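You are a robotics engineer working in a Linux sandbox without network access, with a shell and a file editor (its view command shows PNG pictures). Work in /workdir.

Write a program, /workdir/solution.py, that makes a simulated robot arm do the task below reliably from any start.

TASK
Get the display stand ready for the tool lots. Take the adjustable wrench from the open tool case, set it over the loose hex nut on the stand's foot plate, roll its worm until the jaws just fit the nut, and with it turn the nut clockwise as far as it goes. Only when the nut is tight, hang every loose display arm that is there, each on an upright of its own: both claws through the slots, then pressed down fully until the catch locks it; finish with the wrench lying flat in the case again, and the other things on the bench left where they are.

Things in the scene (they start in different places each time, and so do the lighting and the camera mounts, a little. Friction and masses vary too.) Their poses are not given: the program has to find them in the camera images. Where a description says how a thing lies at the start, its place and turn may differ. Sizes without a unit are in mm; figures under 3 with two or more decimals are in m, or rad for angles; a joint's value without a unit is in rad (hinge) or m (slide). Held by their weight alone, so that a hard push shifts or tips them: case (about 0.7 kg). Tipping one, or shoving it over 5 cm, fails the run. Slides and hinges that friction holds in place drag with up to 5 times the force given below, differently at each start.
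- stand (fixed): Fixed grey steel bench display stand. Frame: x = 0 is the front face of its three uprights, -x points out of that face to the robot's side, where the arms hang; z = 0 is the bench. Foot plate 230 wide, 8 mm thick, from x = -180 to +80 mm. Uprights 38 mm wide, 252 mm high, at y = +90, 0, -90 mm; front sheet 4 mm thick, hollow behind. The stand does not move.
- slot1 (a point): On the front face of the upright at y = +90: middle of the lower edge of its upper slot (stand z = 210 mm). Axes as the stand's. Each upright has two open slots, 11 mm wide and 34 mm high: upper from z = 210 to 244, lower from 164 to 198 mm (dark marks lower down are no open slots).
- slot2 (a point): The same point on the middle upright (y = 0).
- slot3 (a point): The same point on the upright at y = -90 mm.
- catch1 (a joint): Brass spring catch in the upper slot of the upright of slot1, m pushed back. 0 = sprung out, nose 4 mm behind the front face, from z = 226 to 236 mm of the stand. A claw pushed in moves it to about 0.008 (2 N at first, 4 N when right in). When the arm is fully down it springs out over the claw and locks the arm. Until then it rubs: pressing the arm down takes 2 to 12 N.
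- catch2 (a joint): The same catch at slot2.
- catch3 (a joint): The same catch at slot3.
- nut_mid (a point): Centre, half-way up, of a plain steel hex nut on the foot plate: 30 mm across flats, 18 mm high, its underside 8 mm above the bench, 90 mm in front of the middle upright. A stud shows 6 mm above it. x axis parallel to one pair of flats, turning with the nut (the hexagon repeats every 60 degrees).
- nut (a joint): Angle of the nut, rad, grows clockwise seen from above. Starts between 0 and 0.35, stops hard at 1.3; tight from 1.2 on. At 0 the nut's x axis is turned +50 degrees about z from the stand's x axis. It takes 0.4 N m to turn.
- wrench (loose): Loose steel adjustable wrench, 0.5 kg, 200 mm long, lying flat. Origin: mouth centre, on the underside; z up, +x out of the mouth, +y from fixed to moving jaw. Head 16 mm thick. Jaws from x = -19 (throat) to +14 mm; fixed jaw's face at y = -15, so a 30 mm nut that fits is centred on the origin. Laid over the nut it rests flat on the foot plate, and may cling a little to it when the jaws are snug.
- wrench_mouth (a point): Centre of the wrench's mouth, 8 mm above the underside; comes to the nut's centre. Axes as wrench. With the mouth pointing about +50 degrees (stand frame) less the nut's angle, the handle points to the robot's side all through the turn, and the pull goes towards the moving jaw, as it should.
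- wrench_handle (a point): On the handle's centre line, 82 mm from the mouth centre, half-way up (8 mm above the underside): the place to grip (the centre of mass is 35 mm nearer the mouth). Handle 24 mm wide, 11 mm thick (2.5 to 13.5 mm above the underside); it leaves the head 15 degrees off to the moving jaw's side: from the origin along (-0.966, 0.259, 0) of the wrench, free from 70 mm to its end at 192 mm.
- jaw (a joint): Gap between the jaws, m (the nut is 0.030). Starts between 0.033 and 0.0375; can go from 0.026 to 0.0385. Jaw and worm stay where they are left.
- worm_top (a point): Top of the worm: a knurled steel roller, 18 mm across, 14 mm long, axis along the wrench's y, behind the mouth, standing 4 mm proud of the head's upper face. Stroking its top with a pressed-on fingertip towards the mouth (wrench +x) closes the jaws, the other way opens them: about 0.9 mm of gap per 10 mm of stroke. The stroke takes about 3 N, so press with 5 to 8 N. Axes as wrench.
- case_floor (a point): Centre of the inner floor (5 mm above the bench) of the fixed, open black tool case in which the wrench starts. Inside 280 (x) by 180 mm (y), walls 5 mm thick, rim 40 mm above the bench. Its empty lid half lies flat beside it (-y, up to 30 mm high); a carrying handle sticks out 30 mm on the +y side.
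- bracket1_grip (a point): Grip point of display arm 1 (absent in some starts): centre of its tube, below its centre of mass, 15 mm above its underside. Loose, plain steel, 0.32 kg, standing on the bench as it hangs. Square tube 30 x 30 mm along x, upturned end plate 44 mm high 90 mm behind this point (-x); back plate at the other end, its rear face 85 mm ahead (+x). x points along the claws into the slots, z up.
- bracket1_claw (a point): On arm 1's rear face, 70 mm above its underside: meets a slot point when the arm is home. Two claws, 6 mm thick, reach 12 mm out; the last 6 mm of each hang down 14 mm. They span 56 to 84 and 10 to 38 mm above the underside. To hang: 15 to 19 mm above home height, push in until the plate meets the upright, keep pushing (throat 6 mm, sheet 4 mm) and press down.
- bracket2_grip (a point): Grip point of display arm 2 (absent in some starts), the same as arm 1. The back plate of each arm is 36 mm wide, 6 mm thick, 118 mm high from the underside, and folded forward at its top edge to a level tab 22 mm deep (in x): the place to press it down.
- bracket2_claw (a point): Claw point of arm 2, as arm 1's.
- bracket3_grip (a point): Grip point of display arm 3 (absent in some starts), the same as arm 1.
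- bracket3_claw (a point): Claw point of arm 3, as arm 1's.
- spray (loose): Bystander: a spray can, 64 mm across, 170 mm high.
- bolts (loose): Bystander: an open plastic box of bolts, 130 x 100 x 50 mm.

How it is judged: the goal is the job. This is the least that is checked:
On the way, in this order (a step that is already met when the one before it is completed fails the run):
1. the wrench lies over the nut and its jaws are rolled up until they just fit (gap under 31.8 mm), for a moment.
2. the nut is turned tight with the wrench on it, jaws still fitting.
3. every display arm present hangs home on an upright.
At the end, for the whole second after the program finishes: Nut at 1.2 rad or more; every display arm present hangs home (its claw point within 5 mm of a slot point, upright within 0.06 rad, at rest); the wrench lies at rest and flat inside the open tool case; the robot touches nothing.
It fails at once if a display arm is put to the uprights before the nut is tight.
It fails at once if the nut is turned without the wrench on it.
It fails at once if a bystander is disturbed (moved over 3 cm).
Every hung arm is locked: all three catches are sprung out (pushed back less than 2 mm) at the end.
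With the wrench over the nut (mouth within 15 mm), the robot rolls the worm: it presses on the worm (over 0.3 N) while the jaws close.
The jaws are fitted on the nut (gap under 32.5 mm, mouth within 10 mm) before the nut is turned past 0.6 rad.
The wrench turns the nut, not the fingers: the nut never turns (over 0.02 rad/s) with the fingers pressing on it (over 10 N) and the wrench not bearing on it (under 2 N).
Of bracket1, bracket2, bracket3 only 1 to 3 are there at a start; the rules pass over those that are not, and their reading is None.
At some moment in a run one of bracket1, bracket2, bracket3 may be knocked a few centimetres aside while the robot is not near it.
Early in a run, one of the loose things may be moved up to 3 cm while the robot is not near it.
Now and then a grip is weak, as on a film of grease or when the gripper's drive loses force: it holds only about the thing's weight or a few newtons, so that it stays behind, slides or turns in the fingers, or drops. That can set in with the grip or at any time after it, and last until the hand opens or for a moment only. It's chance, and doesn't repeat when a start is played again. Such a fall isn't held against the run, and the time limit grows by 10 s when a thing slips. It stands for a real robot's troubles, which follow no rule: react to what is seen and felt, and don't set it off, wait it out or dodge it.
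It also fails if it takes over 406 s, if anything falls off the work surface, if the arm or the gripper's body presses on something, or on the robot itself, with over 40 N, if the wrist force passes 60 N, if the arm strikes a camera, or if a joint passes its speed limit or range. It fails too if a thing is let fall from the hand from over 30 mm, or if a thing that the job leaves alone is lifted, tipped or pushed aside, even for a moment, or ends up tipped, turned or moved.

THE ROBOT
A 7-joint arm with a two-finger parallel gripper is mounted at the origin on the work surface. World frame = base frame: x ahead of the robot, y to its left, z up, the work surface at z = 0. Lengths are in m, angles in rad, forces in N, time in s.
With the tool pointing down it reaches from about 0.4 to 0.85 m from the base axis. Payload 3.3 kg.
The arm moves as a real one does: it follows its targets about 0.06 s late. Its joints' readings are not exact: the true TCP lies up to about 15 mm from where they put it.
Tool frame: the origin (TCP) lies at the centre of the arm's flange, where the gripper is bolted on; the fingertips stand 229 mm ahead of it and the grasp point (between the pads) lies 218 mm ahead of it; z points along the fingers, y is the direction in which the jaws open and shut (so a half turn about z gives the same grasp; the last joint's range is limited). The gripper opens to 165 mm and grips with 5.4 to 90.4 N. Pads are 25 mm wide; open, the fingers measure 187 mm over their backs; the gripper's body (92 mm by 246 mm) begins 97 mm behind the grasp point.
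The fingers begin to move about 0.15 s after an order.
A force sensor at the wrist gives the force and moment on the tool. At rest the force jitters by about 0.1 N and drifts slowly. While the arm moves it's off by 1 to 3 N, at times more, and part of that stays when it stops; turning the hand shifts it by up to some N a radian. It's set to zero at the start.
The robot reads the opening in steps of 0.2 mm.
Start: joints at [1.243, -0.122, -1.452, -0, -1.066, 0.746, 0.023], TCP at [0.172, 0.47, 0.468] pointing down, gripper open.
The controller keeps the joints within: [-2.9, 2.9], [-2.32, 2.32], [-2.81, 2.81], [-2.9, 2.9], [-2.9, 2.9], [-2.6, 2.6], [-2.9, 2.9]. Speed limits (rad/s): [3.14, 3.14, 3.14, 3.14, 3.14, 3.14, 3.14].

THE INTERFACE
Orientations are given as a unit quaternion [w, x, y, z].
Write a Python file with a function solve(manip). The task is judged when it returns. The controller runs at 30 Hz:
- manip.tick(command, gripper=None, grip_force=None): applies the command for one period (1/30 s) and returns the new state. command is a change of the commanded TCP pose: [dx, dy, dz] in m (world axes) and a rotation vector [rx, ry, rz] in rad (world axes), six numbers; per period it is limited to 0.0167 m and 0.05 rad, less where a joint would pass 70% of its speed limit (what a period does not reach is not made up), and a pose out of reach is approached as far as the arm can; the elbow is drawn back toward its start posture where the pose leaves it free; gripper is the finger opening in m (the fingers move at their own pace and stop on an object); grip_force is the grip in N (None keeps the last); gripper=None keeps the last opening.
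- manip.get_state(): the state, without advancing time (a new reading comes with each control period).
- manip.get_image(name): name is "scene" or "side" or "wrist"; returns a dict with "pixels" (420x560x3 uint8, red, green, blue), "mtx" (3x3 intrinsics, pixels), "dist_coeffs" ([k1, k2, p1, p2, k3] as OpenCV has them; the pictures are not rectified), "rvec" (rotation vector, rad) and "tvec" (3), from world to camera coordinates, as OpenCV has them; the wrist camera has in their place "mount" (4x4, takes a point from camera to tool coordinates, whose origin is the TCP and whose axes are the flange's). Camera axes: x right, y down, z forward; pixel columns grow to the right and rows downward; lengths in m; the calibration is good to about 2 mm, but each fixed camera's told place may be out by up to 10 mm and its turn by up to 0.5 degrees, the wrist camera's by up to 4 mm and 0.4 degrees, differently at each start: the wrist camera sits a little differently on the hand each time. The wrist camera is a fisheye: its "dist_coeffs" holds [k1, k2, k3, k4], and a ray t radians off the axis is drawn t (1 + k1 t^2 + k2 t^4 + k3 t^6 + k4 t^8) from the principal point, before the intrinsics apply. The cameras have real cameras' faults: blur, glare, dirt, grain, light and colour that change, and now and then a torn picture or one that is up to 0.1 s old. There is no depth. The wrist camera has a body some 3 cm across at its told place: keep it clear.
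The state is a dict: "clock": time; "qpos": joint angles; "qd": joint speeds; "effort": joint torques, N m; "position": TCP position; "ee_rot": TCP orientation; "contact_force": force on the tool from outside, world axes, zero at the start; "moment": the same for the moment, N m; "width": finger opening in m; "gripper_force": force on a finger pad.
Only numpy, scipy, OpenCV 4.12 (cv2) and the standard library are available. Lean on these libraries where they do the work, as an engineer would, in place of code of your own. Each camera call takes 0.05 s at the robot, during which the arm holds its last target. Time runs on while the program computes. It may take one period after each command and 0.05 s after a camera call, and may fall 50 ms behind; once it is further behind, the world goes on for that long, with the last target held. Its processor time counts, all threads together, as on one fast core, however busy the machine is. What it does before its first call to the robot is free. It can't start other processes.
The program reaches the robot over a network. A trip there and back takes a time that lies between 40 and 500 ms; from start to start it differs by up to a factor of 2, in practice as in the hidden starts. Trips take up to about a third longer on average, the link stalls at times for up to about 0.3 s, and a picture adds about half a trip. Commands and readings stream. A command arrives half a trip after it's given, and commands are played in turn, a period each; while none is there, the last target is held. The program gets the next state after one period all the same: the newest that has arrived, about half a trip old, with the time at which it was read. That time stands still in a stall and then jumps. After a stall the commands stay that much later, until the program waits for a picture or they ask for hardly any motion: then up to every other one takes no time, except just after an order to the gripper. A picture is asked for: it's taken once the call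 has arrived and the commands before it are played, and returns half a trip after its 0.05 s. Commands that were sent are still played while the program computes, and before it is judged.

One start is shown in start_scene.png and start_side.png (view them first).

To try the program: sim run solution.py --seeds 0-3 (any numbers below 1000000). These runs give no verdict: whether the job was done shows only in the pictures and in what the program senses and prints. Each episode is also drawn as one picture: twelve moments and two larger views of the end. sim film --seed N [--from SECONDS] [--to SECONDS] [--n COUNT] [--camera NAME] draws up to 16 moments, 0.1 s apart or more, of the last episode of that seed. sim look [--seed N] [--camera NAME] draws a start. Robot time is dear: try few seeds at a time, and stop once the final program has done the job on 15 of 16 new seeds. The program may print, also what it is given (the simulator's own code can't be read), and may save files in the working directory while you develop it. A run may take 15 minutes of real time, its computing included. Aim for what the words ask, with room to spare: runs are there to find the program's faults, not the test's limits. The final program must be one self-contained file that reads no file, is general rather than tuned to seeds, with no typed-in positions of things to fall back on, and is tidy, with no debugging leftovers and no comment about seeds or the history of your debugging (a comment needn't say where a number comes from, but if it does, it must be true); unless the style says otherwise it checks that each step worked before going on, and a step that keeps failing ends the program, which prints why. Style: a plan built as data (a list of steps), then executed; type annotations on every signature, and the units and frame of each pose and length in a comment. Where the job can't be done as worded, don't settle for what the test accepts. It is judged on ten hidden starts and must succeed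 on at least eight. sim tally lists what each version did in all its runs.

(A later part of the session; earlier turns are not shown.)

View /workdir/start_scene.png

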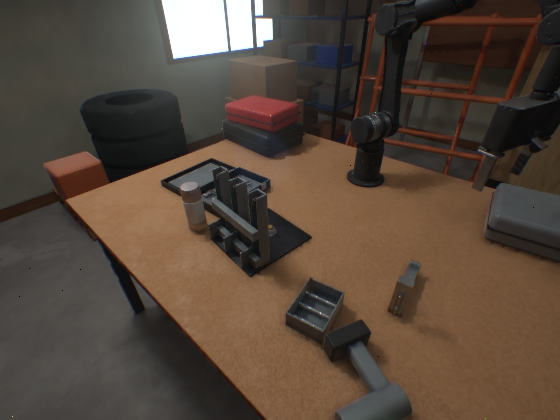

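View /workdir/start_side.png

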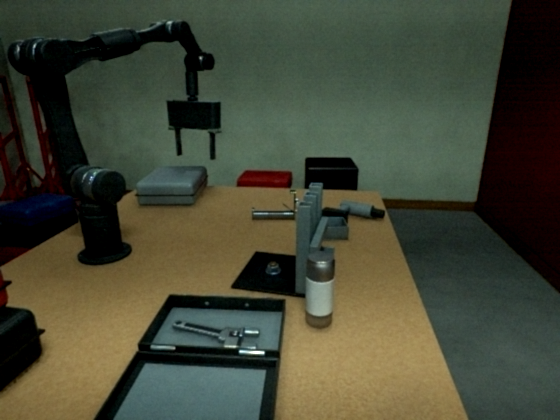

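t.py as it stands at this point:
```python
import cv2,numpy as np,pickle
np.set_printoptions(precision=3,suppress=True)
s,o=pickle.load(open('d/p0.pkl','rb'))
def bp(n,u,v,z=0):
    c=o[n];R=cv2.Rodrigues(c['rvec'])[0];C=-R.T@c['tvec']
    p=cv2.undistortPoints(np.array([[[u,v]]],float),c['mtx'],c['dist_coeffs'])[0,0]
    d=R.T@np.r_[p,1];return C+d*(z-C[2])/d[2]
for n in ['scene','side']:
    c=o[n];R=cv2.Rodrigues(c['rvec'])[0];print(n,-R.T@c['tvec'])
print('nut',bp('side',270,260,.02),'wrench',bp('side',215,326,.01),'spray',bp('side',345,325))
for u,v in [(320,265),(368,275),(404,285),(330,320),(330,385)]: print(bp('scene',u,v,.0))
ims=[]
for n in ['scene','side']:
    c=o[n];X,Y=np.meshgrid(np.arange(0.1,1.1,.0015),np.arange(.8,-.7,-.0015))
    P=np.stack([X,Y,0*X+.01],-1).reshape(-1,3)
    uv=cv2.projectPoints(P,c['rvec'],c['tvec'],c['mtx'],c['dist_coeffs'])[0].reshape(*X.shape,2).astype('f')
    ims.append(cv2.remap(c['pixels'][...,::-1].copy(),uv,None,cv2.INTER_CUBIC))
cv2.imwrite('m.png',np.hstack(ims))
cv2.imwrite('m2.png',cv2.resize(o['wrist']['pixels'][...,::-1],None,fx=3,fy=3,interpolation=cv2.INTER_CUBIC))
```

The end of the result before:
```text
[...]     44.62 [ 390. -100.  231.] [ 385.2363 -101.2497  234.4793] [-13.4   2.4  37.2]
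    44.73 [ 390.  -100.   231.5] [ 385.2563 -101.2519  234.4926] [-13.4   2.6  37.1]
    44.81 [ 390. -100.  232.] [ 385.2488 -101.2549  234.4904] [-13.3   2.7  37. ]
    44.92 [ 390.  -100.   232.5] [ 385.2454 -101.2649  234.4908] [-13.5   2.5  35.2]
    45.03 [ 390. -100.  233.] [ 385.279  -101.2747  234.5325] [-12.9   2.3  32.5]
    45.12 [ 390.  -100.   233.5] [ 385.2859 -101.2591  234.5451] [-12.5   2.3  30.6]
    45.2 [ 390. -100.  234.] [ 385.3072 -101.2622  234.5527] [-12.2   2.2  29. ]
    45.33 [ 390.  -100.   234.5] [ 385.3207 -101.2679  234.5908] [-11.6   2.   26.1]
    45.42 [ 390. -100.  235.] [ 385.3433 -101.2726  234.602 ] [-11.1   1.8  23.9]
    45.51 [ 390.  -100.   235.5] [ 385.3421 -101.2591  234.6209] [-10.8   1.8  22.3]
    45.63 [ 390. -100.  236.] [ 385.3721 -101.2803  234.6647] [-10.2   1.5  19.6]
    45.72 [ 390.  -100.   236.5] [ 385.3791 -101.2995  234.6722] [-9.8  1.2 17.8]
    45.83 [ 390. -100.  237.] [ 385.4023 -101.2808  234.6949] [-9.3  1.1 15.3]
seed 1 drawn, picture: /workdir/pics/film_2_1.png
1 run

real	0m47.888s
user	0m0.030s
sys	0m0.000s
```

```bash
cd /workdir; cat > t.py <<'E'
import cv2,numpy as np,pickle
ims,log=pickle.load(open('d/p1.pkl','rb'))
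W=[(t,im) for t,n,im,s in ims if n=='wrist'][1:]
o=[]
for t,im in W:
    c=cv2.resize(im['pixels'][40:260,130:430,::-1],None,fx=2,fy=2,interpolation=cv2.INTER_CUBIC);cv2.putText(c,t,(5,20),0,.7,(0,255,0),2);o.append(c)
o+=[o[0]*0]*2
cv2.imwrite('m.png',np.vstack([np.hstack(o[3*k:3*k+3]) for k in range(3)]))
cv2.imwrite('m2.png',np.vstack([np.hstack(o[3*k:3*k+3]) for k in range(3,6)]))
for p,s in log[-110:-40]: print(round(s['clock'],3),(p*1e3).round(1),(s['position']*1e3).round(2),s['contact_force'].round(1),s['effort'].round(1),s['qpos'].round(4)[[1,2,4,5]])
E
python3 t.py
```

View /workdir/m.png

View /workdir/m2.png

```text
42.233 [ 380.  -100.   230.7] [ 380.44 -100.5   234.64] [-2.8  1.2 17.2] [ 1.3 -5.9 15.6 -1.4  2.5 -1.1  0. ] [-0.325  -2.0669 -1.0107  0.3881]
42.283 [ 380.  -100.   230.7] [ 380.43 -100.49  234.64] [-2.8  1.2 17.2] [ 1.3 -6.1 15.7 -1.4  2.5 -1.1  0. ] [-0.325  -2.0669 -1.0108  0.3881]
42.317 [ 380.  -100.   230.7] [ 380.44 -100.5   234.65] [-2.9  1.2 17.2] [ 1.3 -6.2 15.7 -1.4  2.5 -1.1  0. ] [-0.325  -2.0669 -1.0107  0.3881]
42.358 [ 380.  -100.   230.7] [ 380.43 -100.51  234.66] [-2.8  1.2 17.2] [ 1.3 -6.2 15.8 -1.4  2.5 -1.1  0. ] [-0.325  -2.0669 -1.0108  0.3881]
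42.4 [ 380.  -100.   230.7] [ 380.45 -100.51  234.64] [-3.   1.2 17.3] [ 1.3 -6.2 15.7 -1.4  2.6 -1.1  0. ] [-0.325  -2.0669 -1.0107  0.3881]
42.433 [ 380.  -100.   230.7] [ 380.45 -100.51  234.67] [-2.8  1.2 17.2] [ 1.3 -6.2 15.7 -1.4  2.6 -1.1  0. ] [-0.325  -2.0669 -1.0107  0.3881]
42.458 [ 380.  -100.   230.7] [ 380.44 -100.49  234.67] [-2.8  1.3 17.3] [ 1.3 -6.2 15.7 -1.4  2.6 -1.1  0. ] [-0.325  -2.0669 -1.0108  0.3881]
42.492 [ 380.  -100.   230.7] [ 380.44 -100.48  234.64] [-2.9  1.2 17.2] [ 1.3 -6.2 15.7 -1.4  2.6 -1.1  0. ] [-0.325  -2.0669 -1.0107  0.3881]
42.525 [ 380.  -100.   230.7] [ 380.46 -100.5   234.66] [-2.8  1.3 17.2] [ 1.3 -6.3 15.7 -1.4  2.6 -1.1  0.1] [-0.325  -2.0669 -1.0107  0.388 ]
42.558 [ 380.  -100.   230.7] [ 380.44 -100.49  234.63] [-3.   1.1 17.2] [ 1.3 -6.3 15.7 -1.4  2.6 -1.1  0. ] [-0.325  -2.0669 -1.0108  0.3881]
42.592 [ 380.  -100.   230.7] [ 380.44 -100.5   234.63] [-2.9  1.3 17.3] [ 1.3 -6.3 15.7 -1.4  2.6 -1.1  0. ] [-0.325  -2.0669 -1.0107  0.3881]
42.625 [ 380.  -100.   230.7] [ 380.44 -100.5   234.63] [-2.8  1.3 17.2] [ 1.3 -6.3 15.7 -1.4  2.6 -1.1  0. ] [-0.3249 -2.0669 -1.0107  0.3881]
42.65 [ 380.  -100.   230.7] [ 380.43 -100.49  234.64] [-2.9  1.1 17.2] [ 1.3 -6.3 15.7 -1.4  2.6 -1.1  0. ] [-0.325  -2.0669 -1.0107  0.3881]
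42.683 [ 380.  -100.   230.7] [ 380.44 -100.5   234.63] [-2.9  1.2 17.2] [ 1.3 -6.3 15.7 -1.4  2.6 -1.1  0. ] [-0.325  -2.0669 -1.0107  0.3881]
42.717 [ 380.  -100.   230.7] [ 380.43 -100.49  234.64] [-3.   1.3 17.3] [ 1.3 -6.3 15.7 -1.4  2.6 -1.1  0. ] [-0.325  -2.0669 -1.0107  0.3882]
42.75 [ 380.  -100.   230.7] [ 380.45 -100.48  234.65] [-3.   1.2 17.2] [ 1.3 -6.3 15.7 -1.4  2.6 -1.1  0. ] [-0.325  -2.0669 -1.0107  0.3881]
42.792 [ 380.  -100.   230.7] [ 380.45 -100.49  234.66] [-3.1  1.2 17.2] [ 1.3 -6.3 15.7 -1.4  2.6 -1.1  0. ] [-0.325  -2.0669 -1.0107  0.3881]
42.825 [ 380.  -100.   230.7] [ 380.42 -100.48  234.62] [-3.1  1.2 17.2] [ 1.3 -6.3 15.7 -1.4  2.6 -1.   0. ] [-0.325  -2.067  -1.0107  0.3882]
42.85 [ 380.  -100.   230.7] [ 380.45 -100.51  234.66] [-3.1  1.1 17.3] [ 1.3 -6.3 15.6 -1.4  2.6 -1.   0. ] [-0.325  -2.0669 -1.0107  0.3881]
42.892 [ 380.3 -100.   230.7] [ 380.45 -100.5   234.65] [-3.2  1.3 17.2] [ 1.3 -6.4 15.7 -1.4  2.6 -1.   0. ] [-0.325  -2.0669 -1.0107  0.3881]
42.925 [ 380.7 -100.   230.7] [ 380.45 -100.5   234.66] [-3.1  1.1 17.3] [ 1.3 -6.3 15.6 -1.4  2.6 -1.   0. ] [-0.325  -2.0669 -1.0107  0.3882]
42.958 [ 381.  -100.   230.7] [ 380.45 -100.51  234.65] [-3.1  1.2 17.2] [ 1.3 -6.4 15.6 -1.4  2.6 -1.   0. ] [-0.325  -2.0669 -1.0107  0.3881]
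42.992 [ 381.3 -100.   230.7] [ 380.46 -100.48  234.66] [-3.2  1.2 17.2] [ 1.3 -6.4 15.6 -1.4  2.6 -1.   0. ] [-0.325  -2.0669 -1.0107  0.3881]
43.008 [ 381.7 -100.   230.7] [ 380.44 -100.5   234.65] [-3.2  1.2 17.3] [ 1.3 -6.4 15.6 -1.4  2.6 -1.   0. ] [-0.325  -2.0669 -1.0107  0.3881]
43.042 [ 382.  -100.   230.7] [ 380.46 -100.49  234.65] [-3.1  1.2 17.3] [ 1.3 -6.4 15.6 -1.4  2.6 -1.   0.1] [-0.325  -2.0669 -1.0107  0.3881]
43.092 [ 382.3 -100.   230.7] [ 380.45 -100.49  234.63] [-3.1  1.3 17.3] [ 1.3 -6.4 15.6 -1.4  2.6 -1.   0. ] [-0.325  -2.0669 -1.0107  0.3881]
43.125 [ 382.7 -100.   230.7] [ 380.44 -100.49  234.65] [-3.2  1.2 17.3] [ 1.5 -5.4 16.1 -1.4  2.7 -1.   0. ] [-0.325  -2.0669 -1.0107  0.3882]
43.15 [ 383.  -100.   230.7] [ 380.46 -100.5   234.62] [-3.8  1.5 19.4] [ 1.7 -4.5 17.3 -1.4  2.8 -1.   0. ] [-0.3249 -2.0669 -1.0106  0.3882]
43.183 [ 383.3 -100.   230.7] [ 380.53 -100.5   234.59] [-4.4  1.9 25.7] [ 1.6 -2.8 18.8 -1.3  3.  -0.9  0. ] [-0.3246 -2.0667 -1.0105  0.3884]
43.217 [ 383.7 -100.   230.7] [ 380.61 -100.49  234.58] [-5.   1.9 27.2] [ 1.6 -2.1 18.2 -1.2  3.1 -1.1  0. ] [-0.3242 -2.0664 -1.0104  0.3887]
43.25 [ 384.  -100.   230.7] [ 380.75 -100.48  234.57] [-5.3  2.  27.4] [ 1.7 -2.2 18.2 -1.1  3.3 -1.2  0. ] [-0.3235 -2.066  -1.0103  0.3892]
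43.292 [ 384.3 -100.   230.7] [ 380.93 -100.49  234.57] [-5.8  2.  27.8] [ 1.8 -2.2 18.3 -1.1  3.5 -1.4  0. ] [-0.3226 -2.0652 -1.0102  0.3899]
43.333 [ 384.7 -100.   230.7] [ 381.11 -100.48  234.54] [-6.3  1.8 28.3] [ 1.8 -2.2 18.3 -1.   3.7 -1.5  0. ] [-0.3216 -2.0646 -1.0101  0.3905]
43.367 [ 385.  -100.   230.7] [ 381.29 -100.5   234.57] [-6.5  1.7 29. ] [ 1.8 -2.2 18.3 -0.9  3.9 -1.7  0. ] [-0.3208 -2.0639 -1.01    0.3911]
43.4 [ 385.3 -100.   230.7] [ 381.46 -100.52  234.58] [-7.1  1.6 29.1] [ 1.8 -2.1 18.3 -0.9  4.1 -1.8  0.1] [-0.3199 -2.0632 -1.01    0.3916]
43.433 [ 385.7 -100.   230.7] [ 381.6  -100.57  234.55] [-7.3  1.9 29.6] [ 1.8 -2.1 18.3 -1.   4.3 -1.9  0. ] [-0.3191 -2.0626 -1.0099  0.3922]
43.45 [ 386.  -100.   230.7] [ 381.69 -100.59  234.58] [-7.5  2.2 29.5] [ 1.8 -2.  18.3 -1.   4.4 -2.   0. ] [-0.3187 -2.0623 -1.0098  0.3925]
43.483 [ 386.3 -100.   230.7] [ 381.84 -100.62  234.54] [-7.6  2.2 30.3] [ 1.8 -2.  18.3 -1.   4.6 -2.1  0.1] [-0.3178 -2.0616 -1.0098  0.393 ]
43.517 [ 386.7 -100.   230.7] [ 382.01 -100.66  234.56] [-8.1  2.2 30.6] [ 1.8 -1.9 18.3 -1.   4.7 -2.2  0.1] [-0.3169 -2.0609 -1.0097  0.3936]
43.55 [ 387.  -100.   230.7] [ 382.15 -100.7   234.54] [-8.5  2.4 30.9] [ 1.8 -1.9 18.3 -1.   4.9 -2.4  0. ] [-0.316  -2.0603 -1.0097  0.3942]
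43.592 [ 387.3 -100.   230.7] [ 382.38 -100.75  234.55] [-8.9  2.3 31.6] [ 1.8 -1.8 18.3 -1.   5.1 -2.5  0. ] [-0.3149 -2.0594 -1.0096  0.3948]
43.625 [ 387.7 -100.   230.7] [ 382.55 -100.77  234.54] [-9.   2.5 31.9] [ 1.8 -1.8 18.3 -1.   5.3 -2.7  0.1] [-0.314  -2.0588 -1.0095  0.3954]
43.65 [ 388.  -100.   230.7] [ 382.67 -100.82  234.55] [-9.2  2.4 32.3] [ 1.8 -1.7 18.3 -1.   5.5 -2.8  0.1] [-0.3134 -2.0583 -1.0095  0.3958]
43.683 [ 388.3 -100.   230.7] [ 382.83 -100.84  234.53] [-9.7  2.3 32.7] [ 1.8 -1.7 18.3 -1.   5.7 -2.9  0. ] [-0.3125 -2.0576 -1.0094  0.3963]
43.725 [ 388.7 -100.   230.7] [ 383.03 -100.9   234.52] [-10.1   2.5  33. ] [ 1.8 -1.6 18.3 -1.   5.9 -3.1  0.1] [-0.3114 -2.0568 -1.0093  0.3971]
43.758 [ 389.  -100.   230.7] [ 383.21 -100.92  234.55] [-10.6   2.6  33.7] [ 1.8 -1.5 18.3 -1.   6.1 -3.2  0. ] [-0.3105 -2.0561 -1.0093  0.3976]
43.792 [ 389.3 -100.   230.7] [ 383.36 -100.97  234.55] [-10.5   2.8  33.9] [ 1.8 -1.5 18.3 -1.   6.3 -3.3  0.1] [-0.3096 -2.0554 -1.0093  0.3982]
43.825 [ 389.7 -100.   230.7] [ 383.53 -101.    234.52] [-10.8   2.9  34.4] [ 1.8 -1.4 18.3 -1.   6.4 -3.5  0. ] [-0.3087 -2.0547 -1.0092  0.3987]
43.833 [ 390.  -100.   230.7] [ 383.56 -100.99  234.51] [-11.    3.   34.5] [ 1.8 -1.4 18.3 -1.   6.5 -3.5  0.1] [-0.3085 -2.0546 -1.0092  0.3989]
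43.867 [ 390.  -100.   230.7] [ 383.71 -101.04  234.52] [-11.5   2.9  35.1] [ 1.8 -1.4 18.3 -1.   6.7 -3.6  0. ] [-0.3077 -2.0539 -1.0092  0.3994]
43.908 [ 390.  -100.   230.7] [ 383.93 -101.1   234.51] [-12.    2.8  35.6] [ 1.8 -1.3 18.3 -1.   6.9 -3.8  0. ] [-0.3066 -2.0531 -1.0091  0.4001]
43.942 [ 390.  -100.   230.7] [ 384.1  -101.14  234.52] [-12.5   3.1  36.3] [ 1.8 -1.2 18.3 -1.   7.1 -3.9  0. ] [-0.3057 -2.0524 -1.0091  0.4007]
43.975 [ 390.  -100.   230.7] [ 384.26 -101.18  234.49] [-12.7   3.1  36.6] [ 1.8 -1.2 18.4 -1.   7.3 -4.   0. ] [-0.3048 -2.0517 -1.009   0.4012]
44.008 [ 390.  -100.   230.7] [ 384.44 -101.21  234.51] [-13.2   3.2  37.1] [ 1.8 -1.1 18.3 -1.   7.4 -4.2  0.1] [-0.3039 -2.051  -1.0089  0.4018]
44.058 [ 390.  -100.   230.7] [ 384.68 -101.22  234.47] [-13.7   3.   37.7] [ 1.9 -1.1 18.4 -0.8  7.7 -4.4  0. ] [-0.3026 -2.0501 -1.0089  0.4026]
44.075 [ 390.  -100.   230.7] [ 384.76 -101.22  234.47] [-14.    2.9  37.9] [ 1.9 -1.  18.4 -0.8  7.8 -4.4  0. ] [-0.3021 -2.0497 -1.0088  0.4029]
44.108 [ 390.  -100.   230.7] [ 384.94 -101.23  234.48] [-14.3   3.1  38.4] [ 2.  -1.  18.4 -0.7  8.  -4.6  0. ] [-0.3012 -2.049  -1.0088  0.4035]
44.15 [ 390.  -100.   230.7] [ 385.1  -101.24  234.48] [-14.4   3.2  38.6] [ 2.  -1.5 18.2 -0.7  8.1 -4.7  0.1] [-0.3004 -2.0484 -1.0088  0.404 ]
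44.183 [ 390.  -100.   230.7] [ 385.14 -101.26  234.48] [-14.5   3.2  38.6] [ 2.  -1.2 18.3 -0.7  8.  -4.7  0.1] [-0.3002 -2.0482 -1.0088  0.4041]
44.225 [ 390.  -100.   230.7] [ 385.19 -101.25  234.49] [-15.1   3.1  38.6] [ 2.  -1.1 18.4 -0.7  8.  -4.6  0. ] [-0.3001 -2.0481 -1.0087  0.4041]
44.258 [ 390.  -100.   230.7] [ 385.21 -101.26  234.49] [-14.2   3.3  37.8] [ 2.  -1.1 18.4 -0.7  7.9 -4.6  0. ] [-0.3001 -2.0481 -1.0086  0.4041]
44.292 [ 390.  -100.   230.7] [ 385.25 -101.24  234.51] [-14.1   3.5  36.8] [ 2.  -1.2 18.4 -0.7  7.8 -4.6  0. ] [-0.3001 -2.0481 -1.0085  0.404 ]
44.325 [ 390.  -100.   230.7] [ 385.24 -101.26  234.47] [-14.    3.3  37.2] [ 1.9 -1.2 18.4 -0.7  7.8 -4.6  0. ] [-0.3001 -2.0482 -1.0085  0.4041]
44.358 [ 390.  -100.   230.7] [ 385.24 -101.27  234.5 ] [-14.    3.3  37.4] [ 1.9 -1.2 18.4 -0.7  7.9 -4.6  0.1] [-0.3001 -2.0482 -1.0085  0.4041]
44.392 [ 390.  -100.   230.7] [ 385.25 -101.26  234.48] [-14.    3.3  37.4] [ 1.9 -1.2 18.4 -0.7  7.9 -4.7  0.1] [-0.3001 -2.0482 -1.0085  0.4041]
44.425 [ 390.  -100.   230.7] [ 385.24 -101.26  234.47] [-14.1   3.3  37.5] [ 1.9 -1.2 18.4 -0.7  7.9 -4.6  0. ] [-0.3001 -2.0482 -1.0085  0.4041]
44.458 [ 390.  -100.   230.7] [ 385.23 -101.26  234.47] [-14.    3.4  37.3] [ 2.  -1.2 18.4 -0.7  7.8 -4.6  0. ] [-0.3001 -2.0482 -1.0085  0.4041]
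44.492 [ 390.  -100.   230.7] [ 385.24 -101.25  234.48] [-14.    3.4  37.3] [ 1.9 -1.2 18.4 -0.7  7.9 -4.6  0. ] [-0.3001 -2.0482 -1.0085  0.4041]
44.533 [ 390.  -100.   230.7] [ 385.24 -101.26  234.47] [-13.9   3.5  37.5] [ 1.9 -1.2 18.4 -0.7  7.9 -4.7  0. ] [-0.3001 -2.0482 -1.0085  0.4041]
44.567 [ 390.  -100.   230.7] [ 385.28 -101.27  234.51] [-13.9   3.3  37.5] [ 1.9 -1.2 18.4 -0.7  7.9 -4.7  0.1] [-0.3001 -2.0481 -1.0084  0.4041]
```

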